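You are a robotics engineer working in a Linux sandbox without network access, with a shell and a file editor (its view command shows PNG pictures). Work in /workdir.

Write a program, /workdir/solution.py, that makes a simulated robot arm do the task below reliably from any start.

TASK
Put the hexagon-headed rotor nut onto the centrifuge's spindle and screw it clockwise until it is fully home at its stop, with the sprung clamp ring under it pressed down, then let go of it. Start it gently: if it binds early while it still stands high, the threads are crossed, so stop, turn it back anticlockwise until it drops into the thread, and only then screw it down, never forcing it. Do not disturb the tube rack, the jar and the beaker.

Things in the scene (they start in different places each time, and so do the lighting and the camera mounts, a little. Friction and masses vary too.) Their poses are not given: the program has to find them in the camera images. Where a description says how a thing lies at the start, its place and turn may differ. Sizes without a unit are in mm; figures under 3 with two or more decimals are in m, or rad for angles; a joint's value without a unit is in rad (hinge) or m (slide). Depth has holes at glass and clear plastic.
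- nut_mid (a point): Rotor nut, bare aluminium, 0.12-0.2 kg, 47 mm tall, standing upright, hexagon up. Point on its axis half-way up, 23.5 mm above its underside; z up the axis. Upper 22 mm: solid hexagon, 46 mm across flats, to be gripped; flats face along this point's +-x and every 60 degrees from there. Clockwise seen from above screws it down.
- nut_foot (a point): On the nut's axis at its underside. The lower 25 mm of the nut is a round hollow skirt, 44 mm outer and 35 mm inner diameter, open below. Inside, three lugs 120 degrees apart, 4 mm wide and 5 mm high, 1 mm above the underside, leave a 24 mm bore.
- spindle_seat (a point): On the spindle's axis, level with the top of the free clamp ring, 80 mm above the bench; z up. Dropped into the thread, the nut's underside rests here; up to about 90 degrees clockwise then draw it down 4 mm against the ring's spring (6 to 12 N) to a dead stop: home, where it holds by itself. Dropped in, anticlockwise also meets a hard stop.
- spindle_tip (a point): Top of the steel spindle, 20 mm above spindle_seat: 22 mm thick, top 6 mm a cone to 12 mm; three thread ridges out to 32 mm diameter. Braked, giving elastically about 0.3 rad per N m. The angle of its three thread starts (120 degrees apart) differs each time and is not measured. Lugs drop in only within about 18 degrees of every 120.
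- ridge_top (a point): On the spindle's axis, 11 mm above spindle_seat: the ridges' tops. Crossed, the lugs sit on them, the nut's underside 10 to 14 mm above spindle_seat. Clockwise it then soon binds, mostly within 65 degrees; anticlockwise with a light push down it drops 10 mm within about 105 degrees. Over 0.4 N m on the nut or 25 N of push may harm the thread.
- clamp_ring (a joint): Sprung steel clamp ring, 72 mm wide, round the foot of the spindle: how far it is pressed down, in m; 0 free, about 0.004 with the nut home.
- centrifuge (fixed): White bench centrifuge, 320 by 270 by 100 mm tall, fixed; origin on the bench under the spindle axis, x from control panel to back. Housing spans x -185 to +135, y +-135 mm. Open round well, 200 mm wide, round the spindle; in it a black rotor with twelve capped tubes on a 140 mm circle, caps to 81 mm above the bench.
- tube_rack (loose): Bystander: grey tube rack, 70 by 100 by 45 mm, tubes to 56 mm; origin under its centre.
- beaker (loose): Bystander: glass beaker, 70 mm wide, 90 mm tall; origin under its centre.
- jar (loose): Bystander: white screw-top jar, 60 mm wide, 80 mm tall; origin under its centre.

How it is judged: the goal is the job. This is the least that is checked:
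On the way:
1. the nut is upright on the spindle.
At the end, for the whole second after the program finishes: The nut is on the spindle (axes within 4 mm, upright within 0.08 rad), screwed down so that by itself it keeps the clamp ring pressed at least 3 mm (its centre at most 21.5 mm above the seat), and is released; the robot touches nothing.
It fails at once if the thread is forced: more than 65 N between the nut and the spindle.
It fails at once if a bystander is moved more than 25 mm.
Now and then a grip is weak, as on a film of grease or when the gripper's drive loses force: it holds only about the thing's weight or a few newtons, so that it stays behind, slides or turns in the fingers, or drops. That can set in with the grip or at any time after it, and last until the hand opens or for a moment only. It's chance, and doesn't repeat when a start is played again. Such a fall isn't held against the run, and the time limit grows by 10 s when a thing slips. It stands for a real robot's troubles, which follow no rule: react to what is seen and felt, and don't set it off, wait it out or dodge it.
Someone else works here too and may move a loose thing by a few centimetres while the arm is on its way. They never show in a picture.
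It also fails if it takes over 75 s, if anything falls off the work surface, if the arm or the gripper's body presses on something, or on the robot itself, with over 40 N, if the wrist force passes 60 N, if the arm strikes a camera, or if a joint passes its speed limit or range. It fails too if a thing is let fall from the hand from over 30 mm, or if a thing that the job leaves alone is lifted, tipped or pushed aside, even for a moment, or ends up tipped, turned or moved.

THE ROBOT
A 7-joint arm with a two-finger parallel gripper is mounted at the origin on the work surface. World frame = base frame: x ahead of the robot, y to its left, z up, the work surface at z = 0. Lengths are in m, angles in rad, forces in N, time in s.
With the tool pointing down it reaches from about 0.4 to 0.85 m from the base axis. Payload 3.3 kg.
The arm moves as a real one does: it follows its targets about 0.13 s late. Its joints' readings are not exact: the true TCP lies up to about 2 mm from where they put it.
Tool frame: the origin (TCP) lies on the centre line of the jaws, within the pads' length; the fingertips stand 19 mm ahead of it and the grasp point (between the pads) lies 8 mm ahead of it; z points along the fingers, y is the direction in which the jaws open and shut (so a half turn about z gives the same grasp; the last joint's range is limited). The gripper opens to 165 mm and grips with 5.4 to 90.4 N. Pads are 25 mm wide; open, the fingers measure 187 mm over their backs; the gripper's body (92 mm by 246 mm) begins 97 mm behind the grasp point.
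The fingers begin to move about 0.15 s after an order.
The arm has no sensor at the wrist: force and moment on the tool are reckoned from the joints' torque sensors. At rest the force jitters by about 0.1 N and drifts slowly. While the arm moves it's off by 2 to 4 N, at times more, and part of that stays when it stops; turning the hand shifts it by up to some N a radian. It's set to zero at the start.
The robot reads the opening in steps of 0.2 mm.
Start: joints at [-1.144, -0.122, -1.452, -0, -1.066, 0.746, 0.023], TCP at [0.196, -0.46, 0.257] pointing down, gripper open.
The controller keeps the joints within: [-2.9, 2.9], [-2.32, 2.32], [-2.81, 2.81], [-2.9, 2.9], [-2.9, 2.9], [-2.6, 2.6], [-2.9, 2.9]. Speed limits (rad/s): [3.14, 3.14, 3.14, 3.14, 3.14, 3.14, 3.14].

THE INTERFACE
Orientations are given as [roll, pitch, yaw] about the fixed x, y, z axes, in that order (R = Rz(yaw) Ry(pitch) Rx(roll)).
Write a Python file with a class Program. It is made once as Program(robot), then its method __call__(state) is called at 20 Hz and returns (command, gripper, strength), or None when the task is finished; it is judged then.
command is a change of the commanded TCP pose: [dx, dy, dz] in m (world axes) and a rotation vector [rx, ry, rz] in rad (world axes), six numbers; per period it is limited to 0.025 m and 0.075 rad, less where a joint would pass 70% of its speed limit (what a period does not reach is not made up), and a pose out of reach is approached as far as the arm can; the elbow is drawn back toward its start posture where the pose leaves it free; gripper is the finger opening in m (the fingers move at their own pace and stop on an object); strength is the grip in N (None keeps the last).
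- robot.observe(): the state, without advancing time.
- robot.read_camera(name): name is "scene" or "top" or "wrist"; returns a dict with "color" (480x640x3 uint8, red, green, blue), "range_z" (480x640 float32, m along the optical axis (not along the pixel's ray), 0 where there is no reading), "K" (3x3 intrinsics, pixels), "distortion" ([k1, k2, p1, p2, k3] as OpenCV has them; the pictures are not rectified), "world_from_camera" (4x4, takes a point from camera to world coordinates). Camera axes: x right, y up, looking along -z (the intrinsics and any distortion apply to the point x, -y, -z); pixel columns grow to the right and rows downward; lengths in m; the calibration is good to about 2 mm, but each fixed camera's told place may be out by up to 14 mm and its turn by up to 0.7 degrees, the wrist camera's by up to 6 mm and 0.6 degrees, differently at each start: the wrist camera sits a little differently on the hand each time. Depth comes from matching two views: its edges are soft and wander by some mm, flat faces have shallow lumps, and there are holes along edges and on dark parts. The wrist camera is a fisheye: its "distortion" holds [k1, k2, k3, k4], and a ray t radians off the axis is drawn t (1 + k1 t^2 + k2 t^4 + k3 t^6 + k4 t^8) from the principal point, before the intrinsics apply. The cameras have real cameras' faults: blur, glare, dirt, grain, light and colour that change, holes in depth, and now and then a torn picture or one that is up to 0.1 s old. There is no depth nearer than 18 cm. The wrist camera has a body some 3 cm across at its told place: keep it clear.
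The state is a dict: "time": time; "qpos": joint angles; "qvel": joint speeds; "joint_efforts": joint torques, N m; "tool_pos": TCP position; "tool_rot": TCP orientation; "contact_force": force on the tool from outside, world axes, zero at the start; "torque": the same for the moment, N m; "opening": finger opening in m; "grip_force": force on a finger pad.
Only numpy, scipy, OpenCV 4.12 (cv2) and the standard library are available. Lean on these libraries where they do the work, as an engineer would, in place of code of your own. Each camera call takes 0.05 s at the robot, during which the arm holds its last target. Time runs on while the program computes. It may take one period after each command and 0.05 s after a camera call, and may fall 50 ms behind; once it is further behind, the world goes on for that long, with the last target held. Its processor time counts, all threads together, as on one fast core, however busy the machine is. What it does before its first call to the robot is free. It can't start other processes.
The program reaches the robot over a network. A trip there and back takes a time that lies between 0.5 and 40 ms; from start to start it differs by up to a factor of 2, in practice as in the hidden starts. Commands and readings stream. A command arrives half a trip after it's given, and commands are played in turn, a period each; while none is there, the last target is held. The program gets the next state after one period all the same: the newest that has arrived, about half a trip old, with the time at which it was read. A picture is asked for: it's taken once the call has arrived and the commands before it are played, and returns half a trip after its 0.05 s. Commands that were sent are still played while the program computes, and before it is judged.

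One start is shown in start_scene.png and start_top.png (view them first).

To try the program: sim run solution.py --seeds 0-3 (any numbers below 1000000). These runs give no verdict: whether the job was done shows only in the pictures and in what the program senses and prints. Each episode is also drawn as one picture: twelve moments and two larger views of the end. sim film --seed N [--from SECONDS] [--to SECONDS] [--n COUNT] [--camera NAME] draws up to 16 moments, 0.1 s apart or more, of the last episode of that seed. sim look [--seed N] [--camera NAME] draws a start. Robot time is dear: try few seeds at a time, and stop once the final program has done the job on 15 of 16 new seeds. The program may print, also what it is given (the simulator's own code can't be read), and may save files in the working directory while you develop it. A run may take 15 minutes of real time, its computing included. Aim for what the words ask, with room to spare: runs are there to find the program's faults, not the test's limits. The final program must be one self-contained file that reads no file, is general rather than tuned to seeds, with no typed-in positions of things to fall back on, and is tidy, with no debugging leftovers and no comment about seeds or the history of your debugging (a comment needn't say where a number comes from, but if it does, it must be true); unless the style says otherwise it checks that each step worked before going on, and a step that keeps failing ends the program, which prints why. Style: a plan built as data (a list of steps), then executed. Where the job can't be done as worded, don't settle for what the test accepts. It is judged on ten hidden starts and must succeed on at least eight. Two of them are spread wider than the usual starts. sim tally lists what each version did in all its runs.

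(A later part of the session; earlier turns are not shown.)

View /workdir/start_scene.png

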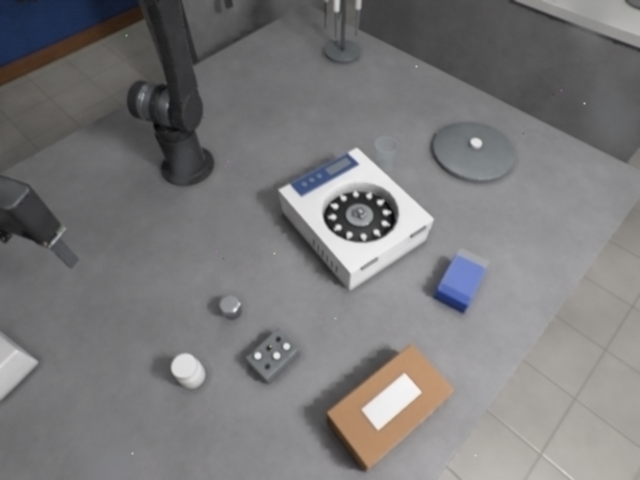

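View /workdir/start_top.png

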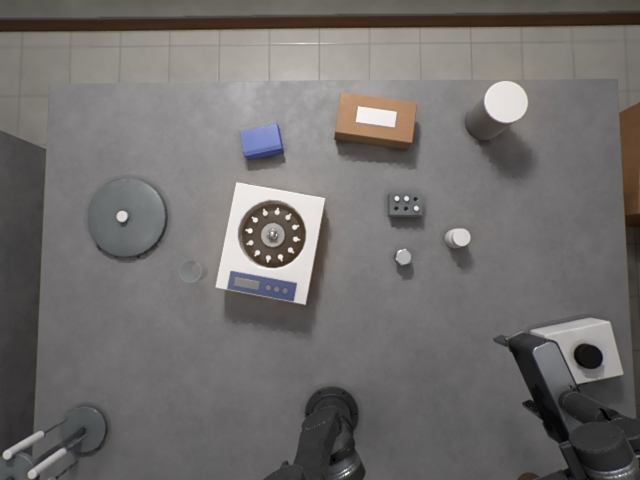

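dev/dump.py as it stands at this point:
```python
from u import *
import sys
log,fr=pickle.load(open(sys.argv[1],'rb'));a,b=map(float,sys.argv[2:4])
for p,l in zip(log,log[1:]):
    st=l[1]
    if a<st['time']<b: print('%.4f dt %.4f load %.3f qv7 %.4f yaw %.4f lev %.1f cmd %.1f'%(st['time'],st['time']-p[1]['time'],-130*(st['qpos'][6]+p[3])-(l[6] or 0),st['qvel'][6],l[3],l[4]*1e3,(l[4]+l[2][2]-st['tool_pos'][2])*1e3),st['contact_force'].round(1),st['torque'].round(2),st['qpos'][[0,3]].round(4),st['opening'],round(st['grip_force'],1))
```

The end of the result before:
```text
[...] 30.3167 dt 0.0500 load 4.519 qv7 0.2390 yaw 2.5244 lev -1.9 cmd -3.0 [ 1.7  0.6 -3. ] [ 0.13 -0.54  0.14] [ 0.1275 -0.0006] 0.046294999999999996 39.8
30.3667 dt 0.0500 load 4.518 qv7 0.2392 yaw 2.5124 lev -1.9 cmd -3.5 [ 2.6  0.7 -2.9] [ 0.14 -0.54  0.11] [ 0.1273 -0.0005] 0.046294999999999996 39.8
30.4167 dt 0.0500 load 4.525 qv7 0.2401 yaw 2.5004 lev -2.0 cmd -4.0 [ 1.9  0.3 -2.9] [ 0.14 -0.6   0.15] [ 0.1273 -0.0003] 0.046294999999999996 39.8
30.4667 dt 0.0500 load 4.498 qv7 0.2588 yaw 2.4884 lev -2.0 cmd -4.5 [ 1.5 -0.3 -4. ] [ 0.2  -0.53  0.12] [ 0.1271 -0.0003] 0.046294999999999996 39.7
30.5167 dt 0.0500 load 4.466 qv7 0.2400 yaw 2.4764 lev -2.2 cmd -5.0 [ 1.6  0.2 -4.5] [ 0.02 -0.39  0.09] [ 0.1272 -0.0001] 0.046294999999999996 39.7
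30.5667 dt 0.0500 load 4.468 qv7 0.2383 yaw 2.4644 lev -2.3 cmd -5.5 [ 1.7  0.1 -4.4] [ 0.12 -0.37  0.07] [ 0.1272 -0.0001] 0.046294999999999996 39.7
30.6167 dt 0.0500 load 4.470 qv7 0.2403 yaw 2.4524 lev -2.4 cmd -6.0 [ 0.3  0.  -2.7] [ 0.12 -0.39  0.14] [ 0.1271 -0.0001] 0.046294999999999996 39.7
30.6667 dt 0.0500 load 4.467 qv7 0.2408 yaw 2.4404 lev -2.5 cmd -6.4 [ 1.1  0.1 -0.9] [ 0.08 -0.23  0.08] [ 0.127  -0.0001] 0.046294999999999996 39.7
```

```bash
cd /workdir; python3 dev/dump.py data/r_7356.pkl 24.3 26.7; echo; python3 dev/dump.py data/r_7358.pkl 48.2 52.3 | cut -c1-110
```

```text
24.3083 dt 0.0500 load -0.013 qv7 -0.0004 yaw 3.0504 lev 9.8 cmd 8.5 [0.  2.  8.5] [ 0.04  0.16 -0.01] [ 0.1278 -0.0005] 0.046294999999999996 39.7
24.3583 dt 0.0500 load -0.008 qv7 0.0000 yaw 3.0504 lev 9.8 cmd 8.7 [0.1 2.  8.6] [ 0.04  0.16 -0.02] [ 0.1278 -0.0005] 0.046294999999999996 39.7
24.4083 dt 0.0500 load -0.014 qv7 0.0001 yaw 3.0679 lev 9.9 cmd 9.1 [0.  1.9 8.6] [ 0.04  0.16 -0.  ] [ 0.1278 -0.0005] 0.046294999999999996 39.7
24.5417 dt 0.1334 load -2.292 qv7 0.0006 yaw 3.0854 lev 9.9 cmd 9.4 [0.1 2.  8.7] [ 0.05  0.17 -0.02] [ 0.1278 -0.0004] 0.046294999999999996 39.7
24.5917 dt 0.0500 load -4.561 qv7 -0.0005 yaw 3.1029 lev 9.9 cmd 9.6 [0.1 1.9 8.7] [ 0.04  0.17 -0.02] [ 0.1278 -0.0004] 0.046294999999999996 39.7
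24.6417 dt 0.0500 load -5.961 qv7 -0.2203 yaw 3.1204 lev 9.9 cmd 9.9 [-0.5  1.2  8.6] [ 0.07  0.12 -0.02] [ 0.1278 -0.0005] 0.046294999999999996 39.7
24.6917 dt 0.0500 load -6.571 qv7 -0.2849 yaw 3.1379 lev 9.9 cmd 10.0 [-0.   0.7  7.4] [ 0.02  0.05 -0.03] [ 0.1278 -0.0005] 0.046294999999999996 39.7
24.7417 dt 0.0500 load -6.876 qv7 -0.3179 yaw 3.1554 lev 9.9 cmd 10.2 [-0.9  1.3  6.9] [-0.01 -0.01  0.07] [ 0.1278 -0.0005] 0.046294999999999996 39.7
24.7917 dt 0.0500 load -7.022 qv7 -0.3343 yaw 3.1729 lev 9.8 cmd 10.3 [-0.7  1.   6.5] [ 0.   -0.01  0.04] [ 0.1278 -0.0005] 0.046294999999999996 39.7
24.8417 dt 0.0500 load -7.079 qv7 -0.3429 yaw 3.1904 lev 9.8 cmd 10.3 [-0.4  1.7  5.7] [-0.02 -0.02  0.03] [ 0.1278 -0.0005] 0.046294999999999996 39.7
24.8917 dt 0.0500 load -7.110 qv7 -0.3465 yaw 3.2079 lev 9.8 cmd 10.3 [1.2 0.6 4.6] [ 0.02  0.04 -0.09] [ 0.1278 -0.0004] 0.046294999999999996 39.7
24.9417 dt 0.0500 load -7.124 qv7 -0.3477 yaw 3.2254 lev 9.8 cmd 10.2 [0.3 0.9 3.2] [-0.05  0.03 -0.03] [ 0.1278 -0.0004] 0.046294999999999996 39.7
24.9917 dt 0.0500 load -7.136 qv7 -0.3478 yaw 3.2429 lev 9.8 cmd 10.0 [-0.1  1.3  2.5] [-0.05  0.07 -0.01] [ 0.1279 -0.0004] 0.046294999999999996 39.7
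25.0417 dt 0.0500 load -7.140 qv7 -0.3486 yaw 3.2604 lev 9.8 cmd 9.7 [-0.9  1.9  1. ] [-0.1   0.13  0.03] [ 0.1278 -0.0004] 0.046294999999999996 39.7
25.0917 dt 0.0500 load -7.139 qv7 -0.3486 yaw 3.2779 lev 9.7 cmd 9.4 [-0.5  2.5  1.3] [-0.09  0.15  0.  ] [ 0.1278 -0.0004] 0.046294999999999996 39.7
25.1417 dt 0.0500 load -7.136 qv7 -0.3503 yaw 3.2954 lev 9.7 cmd 9.1 [0.1 1.5 0.4] [-0.05  0.1  -0.03] [ 0.1278 -0.0005] 0.046294999999999996 39.7
25.1917 dt 0.0500 load -7.137 qv7 -0.3498 yaw 3.3129 lev 9.7 cmd 8.7 [-0.1  1.3 -1.2] [-0.09  0.05 -0.  ] [ 0.1278 -0.0004] 0.046294999999999996 39.7
25.2417 dt 0.0500 load -7.139 qv7 -0.3523 yaw 3.3304 lev 9.6 cmd 8.2 [-0.3  1.8 -1.4] [-0.06 -0.01  0.02] [ 0.1278 -0.0004] 0.046294999999999996 39.7
25.2917 dt 0.0500 load -7.116 qv7 -0.3470 yaw 3.3479 lev 9.5 cmd 7.7 [-0.7  2.1 -2.3] [-0.12 -0.02  0.06] [ 0.1278 -0.0004] 0.046294999999999996 39.7
25.3417 dt 0.0500 load -7.140 qv7 -0.3483 yaw 3.3654 lev 9.2 cmd 7.2 [ 0.   1.2 -1.7] [-0.04  0.01 -0.01] [ 0.1278 -0.0004] 0.046294999999999996 39.7
25.3917 dt 0.0500 load -7.134 qv7 -0.3501 yaw 3.3829 lev 8.8 cmd 6.8 [-0.9  1.3 -0.7] [ 0.03 -0.02  0.06] [ 0.1278 -0.0005] 0.046294999999999996 39.7
25.4417 dt 0.0500 load -7.140 qv7 -0.3482 yaw 3.4004 lev 8.3 cmd 6.4 [-1.6  1.6 -1.1] [-0.01 -0.07  0.12] [ 0.1278 -0.0005] 0.046294999999999996 39.7
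25.4917 dt 0.0500 load -7.141 qv7 -0.3494 yaw 3.4004 lev 7.8 cmd 6.1 [-1.3  1.1 -0. ] [ 0.08 -0.03  0.09] [ 0.1278 -0.0004] 0.046294999999999996 39.7
25.5417 dt 0.0500 load -4.868 qv7 -0.3492 yaw 3.4004 lev 7.3 cmd 5.7 [-0.9  0.9 -0.2] [ 0.1  -0.01  0.06] [ 0.1278 -0.0004] 0.046294999999999996 39.7
25.5917 dt 0.0500 load -2.694 qv7 -0.3155 yaw 3.4004 lev 6.9 cmd 5.2 [-0.6  1.3 -1.5] [-0.02 -0.02  0.03] [ 0.1278 -0.0005] 0.046294999999999996 39.7
25.6417 dt 0.0500 load -1.215 qv7 -0.1343 yaw 3.4004 lev 6.5 cmd 4.8 [-0.9  1.7 -1. ] [ 0.   -0.01  0.05] [ 0.1278 -0.0004] 0.046294999999999996 39.7
25.6917 dt 0.0500 load -0.587 qv7 -0.0647 yaw 3.4004 lev 6.2 cmd 4.3 [-0.5  0.9 -1.6] [-0.02 -0.01  0.03] [ 0.1279 -0.0005] 0.046294999999999996 39.7
25.7417 dt 0.0500 load -0.290 qv7 -0.0312 yaw 3.4004 lev 5.8 cmd 3.9 [-0.3  1.7 -1.3] [-0.05 -0.    0.  ] [ 0.1278 -0.0005] 0.046294999999999996 39.7
25.7917 dt 0.0500 load -0.151 qv7 -0.0153 yaw 3.4004 lev 5.4 cmd 3.4 [-0.1  1.5 -1.4] [-0.03  0.01 -0.02] [ 0.1278 -0.0005] 0.046294999999999996 39.7
25.8417 dt 0.0500 load -0.075 qv7 -0.0060 yaw 3.4004 lev 5.1 cmd 3.0 [-0.1  1.6 -1.2] [-0.03  0.01 -0.01] [ 0.1278 -0.0004] 0.046294999999999996 39.7
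25.8917 dt 0.0500 load -0.049 qv7 -0.0032 yaw 3.4004 lev 4.7 cmd 2.6 [ 0.3  1.6 -0.8] [ 0.02  0.03 -0.04] [ 0.1278 -0.0004] 0.046294999999999996 39.7
25.9417 dt 0.0500 load -0.034 qv7 -0.0016 yaw 3.4004 lev 4.3 cmd 2.2 [ 0.4  1.3 -0.8] [ 0.02  0.02 -0.04] [ 0.1278 -0.0005] 0.046294999999999996 39.7
25.9917 dt 0.0500 load -0.023 qv7 -0.0011 yaw 3.4004 lev 3.9 cmd 1.8 [ 0.6  1.8 -0.7] [ 0.    0.04 -0.07] [ 0.1278 -0.0005] 0.046294999999999996 39.7
26.0417 dt 0.0500 load -0.022 qv7 -0.0003 yaw 3.4004 lev 3.5 cmd 1.4 [ 0.6  1.6 -0.8] [ 0.02  0.03 -0.06] [ 0.1278 -0.0004] 0.046294999999999996 39.7
26.0917 dt 0.0500 load -0.019 qv7 -0.0001 yaw 3.4004 lev 3.1 cmd 0.9 [ 0.6  1.4 -1.1] [-0.01  0.04 -0.08] [ 0.1278 -0.0005] 0.046294999999999996 39.7
26.1417 dt 0.0500 load -0.017 qv7 0.0004 yaw 3.4004 lev 2.6 cmd 0.5 [ 0.3  0.9 -0.9] [ 0.05  0.03 -0.03] [ 0.1278 -0.0004] 0.046294999999999996 39.7
26.1917 dt 0.0500 load -0.015 qv7 -0.0001 yaw 3.4004 lev 2.2 cmd 0.1 [-0.4  0.7 -0.6] [0.06 0.   0.03] [ 0.1278 -0.0004] 0.046294999999999996 39.7
26.2417 dt 0.0500 load -0.019 qv7 0.0009 yaw 3.4004 lev 1.9 cmd -0.3 [-0.3  0.9 -1.1] [ 0.03 -0.01  0.02] [ 0.1278 -0.0004] 0.046294999999999996 39.7
26.2917 dt 0.0500 load -0.023 qv7 -0.0002 yaw 3.4004 lev 1.4 cmd -0.8 [-0.9  1.  -2. ] [-0.05 -0.04  0.06] [ 0.1278 -0.0004] 0.046294999999999996 39.7
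26.3417 dt 0.0500 load -0.024 qv7 0.0007 yaw 3.4004 lev 1.0 cmd -1.3 [-1.1  0.8 -1.8] [-0.03 -0.04  0.07] [ 0.1278 -0.0004] 0.046294999999999996 39.7
26.3917 dt 0.0500 load -0.023 qv7 -0.0001 yaw 3.4004 lev 0.6 cmd -1.7 [-1.6  1.  -1.7] [-0.02 -0.05  0.11] [ 0.1278 -0.0004] 0.046294999999999996 39.7
26.4417 dt 0.0500 load -0.023 qv7 0.0058 yaw 3.4004 lev 0.2 cmd -2.1 [-0.9  1.3  0.7] [-0.04 -0.    0.06] [ 0.1279 -0.0004] 0.046294999999999996 39.7
26.4917 dt 0.0500 load -0.035 qv7 -0.0005 yaw 3.4004 lev 0.1 cmd -2.3 [-1.2  1.7  2.1] [ 0.02 -0.01  0.05] [ 0.1278 -0.0005] 0.046294999999999996 39.7
26.5417 dt 0.0500 load -0.035 qv7 0.0001 yaw 3.4004 lev 0.0 cmd -2.4 [-1.2  1.1  2.4] [ 0.02 -0.02  0.08] [ 0.1278 -0.0005] 0.046294999999999996 39.7
26.5917 dt 0.0500 load -0.034 qv7 0.0007 yaw 3.4004 lev -0.1 cmd -2.6 [-1.5  0.9  2.7] [ 0.04 -0.04  0.11] [ 0.1278 -0.0004] 0.046294999999999996 39.7
26.6417 dt 0.0500 load -0.033 qv7 0.0006 yaw 3.3884 lev -0.5 cmd -2.9 [-1.5  0.4  3.2] [ 0.06 -0.04  0.11] [ 0.1278 -0.0005] 0.046294999999999996 39.7

48.2333 dt 0.0500 load -6.064 qv7 -0.3350 yaw 2.9251 lev 9.5 cmd 7.5 [ 3.3 -0.6  6.5] [-0.08 -0.5  -0.11] [0.3
48.2833 dt 0.0500 load -6.130 qv7 -0.3436 yaw 2.9426 lev 9.4 cmd 7.5 [ 3.7 -0.7  7.5] [-0.08 -0.59 -0.13] [0.3
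48.3333 dt 0.0500 load -6.159 qv7 -0.3461 yaw 2.9601 lev 9.4 cmd 7.6 [ 4.5 -0.2  7.3] [-0.01 -0.68 -0.13] [0.3
48.3833 dt 0.0500 load -6.173 qv7 -0.3487 yaw 2.9776 lev 9.4 cmd 7.7 [ 4.7 -0.9  8.1] [-0.11 -0.79 -0.17] [0.3
48.4333 dt 0.0500 load -6.180 qv7 -0.3489 yaw 2.9951 lev 9.4 cmd 7.9 [ 5.2 -0.6  8.4] [-0.06 -0.86 -0.18] [0.3
48.4833 dt 0.0500 load -6.183 qv7 -0.3491 yaw 3.0126 lev 9.4 cmd 8.0 [ 5.4 -1.   8.1] [-0.12 -0.87 -0.19] [0.3
48.5333 dt 0.0500 load -6.187 qv7 -0.3492 yaw 3.0301 lev 9.4 cmd 8.0 [ 4.4 -1.4  7.2] [-0.2  -0.67 -0.2 ] [0.3
48.5833 dt 0.0500 load -6.184 qv7 -0.3495 yaw 3.0476 lev 9.4 cmd 8.2 [ 4.8 -1.2  8.1] [-0.15 -0.79 -0.2 ] [0.3
48.6333 dt 0.0500 load -6.195 qv7 -0.3485 yaw 3.0651 lev 9.4 cmd 8.3 [ 4.3 -1.3  8.1] [-0.16 -0.73 -0.2 ] [0.3
48.6833 dt 0.0500 load -6.190 qv7 -0.3493 yaw 3.0826 lev 9.4 cmd 8.3 [4.2 0.1 6.8] [ 0.01 -0.65 -0.13] [0.3825
48.7333 dt 0.0500 load -6.194 qv7 -0.3491 yaw 3.1001 lev 9.4 cmd 8.4 [4.7 0.1 7. ] [ 0.04 -0.74 -0.15] [0.3825
48.7833 dt 0.0500 load -6.192 qv7 -0.3500 yaw 3.1176 lev 9.5 cmd 8.4 [ 4.9 -0.3  7. ] [-0.03 -0.75 -0.17] [0.3
48.8333 dt 0.0500 load -6.191 qv7 -0.3496 yaw 3.1351 lev 9.4 cmd 8.5 [ 4.7 -1.2  7.7] [-0.15 -0.74 -0.22] [0.3
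48.8833 dt 0.0500 load -6.197 qv7 -0.3488 yaw 3.1526 lev 9.4 cmd 8.6 [ 4.9 -0.9  7.5] [-0.12 -0.8  -0.21] [0.3
48.9333 dt 0.0500 load -6.198 qv7 -0.3497 yaw 3.1701 lev 9.4 cmd 8.7 [ 4.9 -0.7  8.2] [-0.08 -0.79 -0.21] [0.3
48.9833 dt 0.0500 load -6.194 qv7 -0.3498 yaw 3.1876 lev 9.5 cmd 8.8 [ 4.7 -1.7  7.9] [-0.21 -0.75 -0.25] [0.3
49.0333 dt 0.0500 load -6.197 qv7 -0.3491 yaw 3.2051 lev 9.4 cmd 8.9 [ 4.3 -0.7  7.3] [-0.09 -0.66 -0.2 ] [0.3
49.0833 dt 0.0500 load -6.197 qv7 -0.3499 yaw 3.2226 lev 9.5 cmd 9.0 [4.5 0.  8. ] [ 0.03 -0.72 -0.17] [0.3824
49.1333 dt 0.0500 load -6.192 qv7 -0.3500 yaw 3.2401 lev 9.4 cmd 9.1 [ 5.1 -0.5  7.7] [-0.04 -0.81 -0.22] [0.3
49.1833 dt 0.0500 load -6.205 qv7 -0.3500 yaw 3.2576 lev 9.5 cmd 9.1 [ 5.6 -1.6  7.1] [-0.24 -0.86 -0.3 ] [0.3
49.2333 dt 0.0500 load -6.198 qv7 -0.3492 yaw 3.2751 lev 9.4 cmd 9.3 [ 5.3 -0.3  8.3] [ 0.01 -0.87 -0.22] [0.3
49.2833 dt 0.0500 load -6.201 qv7 -0.3502 yaw 3.2926 lev 9.4 cmd 9.4 [ 5.7 -0.1  8.3] [ 0.03 -0.93 -0.23] [0.3
49.3333 dt 0.0500 load -6.199 qv7 -0.3495 yaw 3.3101 lev 9.5 cmd 9.4 [ 5.9 -0.7  7.1] [-0.1  -0.9  -0.27] [0.3
49.3833 dt 0.0500 load -6.200 qv7 -0.3489 yaw 3.3276 lev 9.4 cmd 9.6 [ 5.6 -0.7  9. ] [-0.03 -0.94 -0.27] [0.3
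49.4333 dt 0.0500 load -6.203 qv7 -0.3492 yaw 3.3451 lev 9.4 cmd 9.8 [ 5.9 -1.4  8.5] [-0.14 -0.95 -0.31] [0.3
49.4833 dt 0.0500 load -6.204 qv7 -0.3494 yaw 3.3626 lev 9.5 cmd 9.9 [ 6.1 -0.7  7.3] [-0.08 -0.96 -0.29] [0.3
49.5333 dt 0.0500 load -6.207 qv7 -0.3496 yaw 3.3801 lev 9.5 cmd 9.9 [ 6.6 -0.9  6.9] [-0.12 -0.99 -0.32] [0.3
49.5833 dt 0.0500 load -6.208 qv7 -0.3496 yaw 3.3976 lev 9.4 cmd 10.0 [ 6.6 -0.2  7.6] [ 0.   -1.04 -0.3 ] [0.
49.6333 dt 0.0500 load -6.206 qv7 -0.3487 yaw 3.4151 lev 9.4 cmd 10.1 [ 5.4 -0.5  7.6] [-0.05 -0.87 -0.27] [0.
49.6833 dt 0.0500 load -6.203 qv7 -0.3499 yaw 3.4326 lev 9.4 cmd 10.2 [ 5.5 -0.7  7.9] [-0.06 -0.86 -0.28] [0.
49.7333 dt 0.0500 load -6.208 qv7 -0.3488 yaw 3.4501 lev 9.4 cmd 10.3 [ 5.9 -0.7  8. ] [-0.06 -0.95 -0.32] [0.
49.7833 dt 0.0500 load -6.212 qv7 -0.3496 yaw 3.4676 lev 9.4 cmd 10.4 [ 5.7 -0.9  7.3] [-0.12 -0.9  -0.3 ] [0.
49.8333 dt 0.0500 load -6.212 qv7 -0.3495 yaw 3.4851 lev 9.5 cmd 10.4 [ 5.2 -0.6  7.6] [-0.06 -0.83 -0.26] [0.
49.8833 dt 0.0500 load -6.213 qv7 -0.3490 yaw 3.5026 lev 9.4 cmd 10.5 [ 5.5 -0.4  7.3] [-0.06 -0.87 -0.29] [0.
49.9333 dt 0.0500 load -6.217 qv7 -0.3492 yaw 3.5201 lev 9.4 cmd 10.6 [ 5.8 -0.9  7.4] [-0.14 -0.92 -0.31] [0.
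49.9833 dt 0.0500 load -6.210 qv7 -0.3488 yaw 3.5376 lev 9.5 cmd 10.7 [ 5.7 -0.4  7.6] [-0.02 -0.9  -0.29] [0.
50.0333 dt 0.0500 load -6.217 qv7 -0.3492 yaw 3.5551 lev 9.5 cmd 10.8 [ 5.8 -0.6  7.7] [-0.07 -0.92 -0.31] [0.
50.0833 dt 0.0500 load -6.213 qv7 -0.3487 yaw 3.5726 lev 9.4 cmd 10.8 [ 6.8 -1.   7. ] [-0.15 -1.04 -0.37] [0.
50.1333 dt 0.0500 load -6.208 qv7 -0.3494 yaw 3.5901 lev 9.4 cmd 10.8 [ 6.1 -1.   6.4] [-0.15 -0.96 -0.35] [0.
50.1833 dt 0.0500 load -6.213 qv7 -0.3493 yaw 3.6076 lev 9.4 cmd 10.8 [ 5.1 -0.5  6.7] [-0.03 -0.81 -0.28] [0.
50.2333 dt 0.0500 load -6.209 qv7 -0.3496 yaw 3.6251 lev 9.4 cmd 10.8 [ 5.3 -0.1  6. ] [-0.01 -0.83 -0.29] [0.
50.2833 dt 0.0500 load -6.215 qv7 -0.3492 yaw 3.6426 lev 9.4 cmd 10.8 [ 5.9 -0.1  6. ] [-0.03 -0.94 -0.33] [0.
50.3333 dt 0.0500 load -6.224 qv7 -0.3495 yaw 3.6601 lev 9.4 cmd 10.7 [ 6.2 -0.3  5.6] [-0.04 -0.95 -0.33] [0.
50.3833 dt 0.0500 load -6.215 qv7 -0.3503 yaw 3.6776 lev 9.4 cmd 10.6 [6.6 0.7 4.1] [ 0.04 -0.98 -0.33] [0.382
50.4333 dt 0.0500 load -6.215 qv7 -0.3493 yaw 3.6951 lev 9.4 cmd 10.4 [ 6.5 -0.   4.2] [-0.05 -0.97 -0.34] [0.
50.4833 dt 0.0500 load -6.220 qv7 -0.3500 yaw 3.7126 lev 9.4 cmd 10.3 [6.6 0.3 4.5] [ 0.02 -1.01 -0.34] [0.382
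50.5333 dt 0.0500 load -6.217 qv7 -0.3495 yaw 3.7301 lev 9.4 cmd 10.2 [ 6.6 -0.4  5.4] [-0.02 -1.02 -0.35] [0.
50.5833 dt 0.0500 load -6.216 qv7 -0.3501 yaw 3.7476 lev 9.4 cmd 10.1 [5.8 0.7 4.5] [ 0.12 -0.89 -0.3 ] [0.382
50.6333 dt 0.0500 load -6.211 qv7 -0.3497 yaw 3.7651 lev 9.4 cmd 9.9 [ 7.  -0.1  3.2] [-0.05 -1.06 -0.38] [0.3
50.6833 dt 0.0500 load -6.220 qv7 -0.3498 yaw 3.7826 lev 9.4 cmd 9.7 [ 7.  -0.1  3.5] [-0.01 -1.08 -0.37] [0.3
50.7333 dt 0.0500 load -6.208 qv7 -0.3498 yaw 3.8001 lev 9.3 cmd 9.3 [ 5.8 -0.4  1.8] [-0.06 -0.87 -0.33] [0.3
50.7833 dt 0.0500 load -6.208 qv7 -0.3497 yaw 3.8176 lev 9.3 cmd 9.0 [ 6.7 -0.2  1.6] [ 0.   -1.02 -0.37] [0.3
50.8333 dt 0.0500 load -6.205 qv7 -0.3504 yaw 3.8351 lev 9.2 cmd 8.6 [ 7.6 -0.7  0.3] [-0.06 -1.16 -0.42] [0.3
50.8833 dt 0.0500 load -6.202 qv7 -0.3504 yaw 3.8526 lev 9.2 cmd 8.1 [ 7.8  0.1 -1.1] [ 0.01 -1.17 -0.42] [0.3
50.9333 dt 0.0500 load -6.204 qv7 -0.3495 yaw 3.8701 lev 9.1 cmd 7.6 [7.1 1.1 0. ] [ 0.22 -1.1  -0.37] [0.3825
50.9833 dt 0.0500 load -6.110 qv7 -0.3690 yaw 3.8876 lev 8.7 cmd 7.2 [ 7.6 -0.2 -0.3] [ 0.02 -1.17 -0.42] [0.3
51.0333 dt 0.0500 load -5.994 qv7 -0.3673 yaw 3.9051 lev 8.2 cmd 6.7 [ 7.3  0.2 -0.1] [ 0.1  -1.13 -0.41] [0.3
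51.0833 dt 0.0500 load -5.885 qv7 -0.3671 yaw 3.9051 lev 7.6 cmd 6.2 [ 7.4  0.7 -0.6] [ 0.15 -1.14 -0.41] [0.3
51.1333 dt 0.0500 load -3.495 qv7 -0.3654 yaw 3.9051 lev 7.1 cmd 5.7 [ 7.4  0.8 -1.1] [ 0.11 -1.13 -0.41] [0.3
51.1833 dt 0.0500 load -1.672 qv7 -0.2029 yaw 3.9051 lev 6.7 cmd 5.2 [ 8.4  1.2 -0.7] [ 0.21 -1.29 -0.45] [0.3
51.2333 dt 0.0500 load -0.706 qv7 -0.1023 yaw 3.9051 lev 6.2 cmd 4.7 [ 8.4  1.7 -1.3] [ 0.25 -1.26 -0.45] [0.3
51.2833 dt 0.0500 load -0.239 qv7 -0.0482 yaw 3.9051 lev 5.8 cmd 4.3 [ 7.4  1.4 -0.1] [ 0.28 -1.14 -0.4 ] [0.3
51.3333 dt 0.0500 load -0.031 qv7 -0.0200 yaw 3.9051 lev 5.4 cmd 3.8 [ 6.9  0.8 -0.2] [ 0.18 -1.05 -0.38] [0.3
51.3833 dt 0.0500 load 0.050 qv7 -0.0069 yaw 3.9051 lev 5.0 cmd 3.4 [6.7 1.  0.3] [ 0.24 -1.02 -0.36] [0.3825 
51.4333 dt 0.0500 load 0.064 qv7 -0.0004 yaw 3.9051 lev 4.5 cmd 2.9 [ 7.2  1.1 -0.4] [ 0.22 -1.12 -0.4 ] [0.38
51.4833 dt 0.0500 load 0.069 qv7 0.0008 yaw 3.9051 lev 4.2 cmd 2.5 [7.1 1.3 0.2] [ 0.27 -1.1  -0.38] [0.3825 0
51.5333 dt 0.0500 load 0.071 qv7 -0.0004 yaw 3.9051 lev 3.8 cmd 2.0 [ 6.7  0.7 -0. ] [ 0.18 -1.02 -0.37] [0.38
51.5833 dt 0.0500 load 0.064 qv7 0.0004 yaw 3.9051 lev 3.4 cmd 1.6 [ 7.5  0.4 -0.2] [ 0.13 -1.15 -0.43] [0.382
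51.6333 dt 0.0500 load 0.066 qv7 -0.0008 yaw 3.9051 lev 3.0 cmd 1.1 [ 7.4  0.7 -0.6] [ 0.14 -1.14 -0.41] [0.38
51.6833 dt 0.0500 load 0.069 qv7 0.0023 yaw 3.9051 lev 2.6 cmd 0.6 [ 7.6  0.6 -0.8] [ 0.11 -1.15 -0.41] [0.382
51.7333 dt 0.0500 load 0.045 qv7 0.0028 yaw 3.9051 lev 2.1 cmd 0.1 [ 7.4  0.1 -1.1] [ 0.02 -1.12 -0.42] [0.382
51.7833 dt 0.0500 load 0.034 qv7 0.0025 yaw 3.9051 lev 1.7 cmd -0.4 [ 7.4 -0.3 -0.6] [-0.   -1.12 -0.42] [0.38
51.8333 dt 0.0500 load 0.013 qv7 0.0019 yaw 3.9051 lev 1.2 cmd -0.9 [ 7.4 -0.1 -0.5] [ 0.   -1.14 -0.42] [ 0.3
51.8833 dt 0.0500 load 0.004 qv7 0.0020 yaw 3.9051 lev 0.7 cmd -1.3 [ 7.1  0.7 -0.1] [ 0.18 -1.1  -0.4 ] [ 0.3
51.9333 dt 0.0500 load -0.008 qv7 0.0006 yaw 3.9051 lev 0.3 cmd -1.8 [ 7.5  1.1 -0.3] [ 0.23 -1.15 -0.41] [ 0.
51.9833 dt 0.0500 load -0.013 qv7 0.0011 yaw 3.9051 lev -0.2 cmd -2.3 [ 8.   1.5 -0.5] [ 0.28 -1.22 -0.44] [ 0
52.0333 dt 0.0500 load -0.027 qv7 0.0019 yaw 3.9051 lev -0.3 cmd -2.6 [7.2 0.9 1.7] [ 0.17 -1.08 -0.39] [ 0.38
52.0833 dt 0.0500 load -0.040 qv7 -0.0005 yaw 3.9051 lev -0.4 cmd -2.8 [7.3 0.8 4. ] [ 0.15 -1.17 -0.41] [ 0.3
52.1333 dt 0.0500 load -0.042 qv7 0.0030 yaw 3.9051 lev -0.6 cmd -2.9 [7.  0.9 4.4] [ 0.19 -1.14 -0.39] [ 0.38
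52.1833 dt 0.0500 load -0.050 qv7 -0.0002 yaw 3.8931 lev -0.9 cmd -3.1 [7.5 0.9 4.6] [ 0.15 -1.21 -0.43] [ 0.3
```

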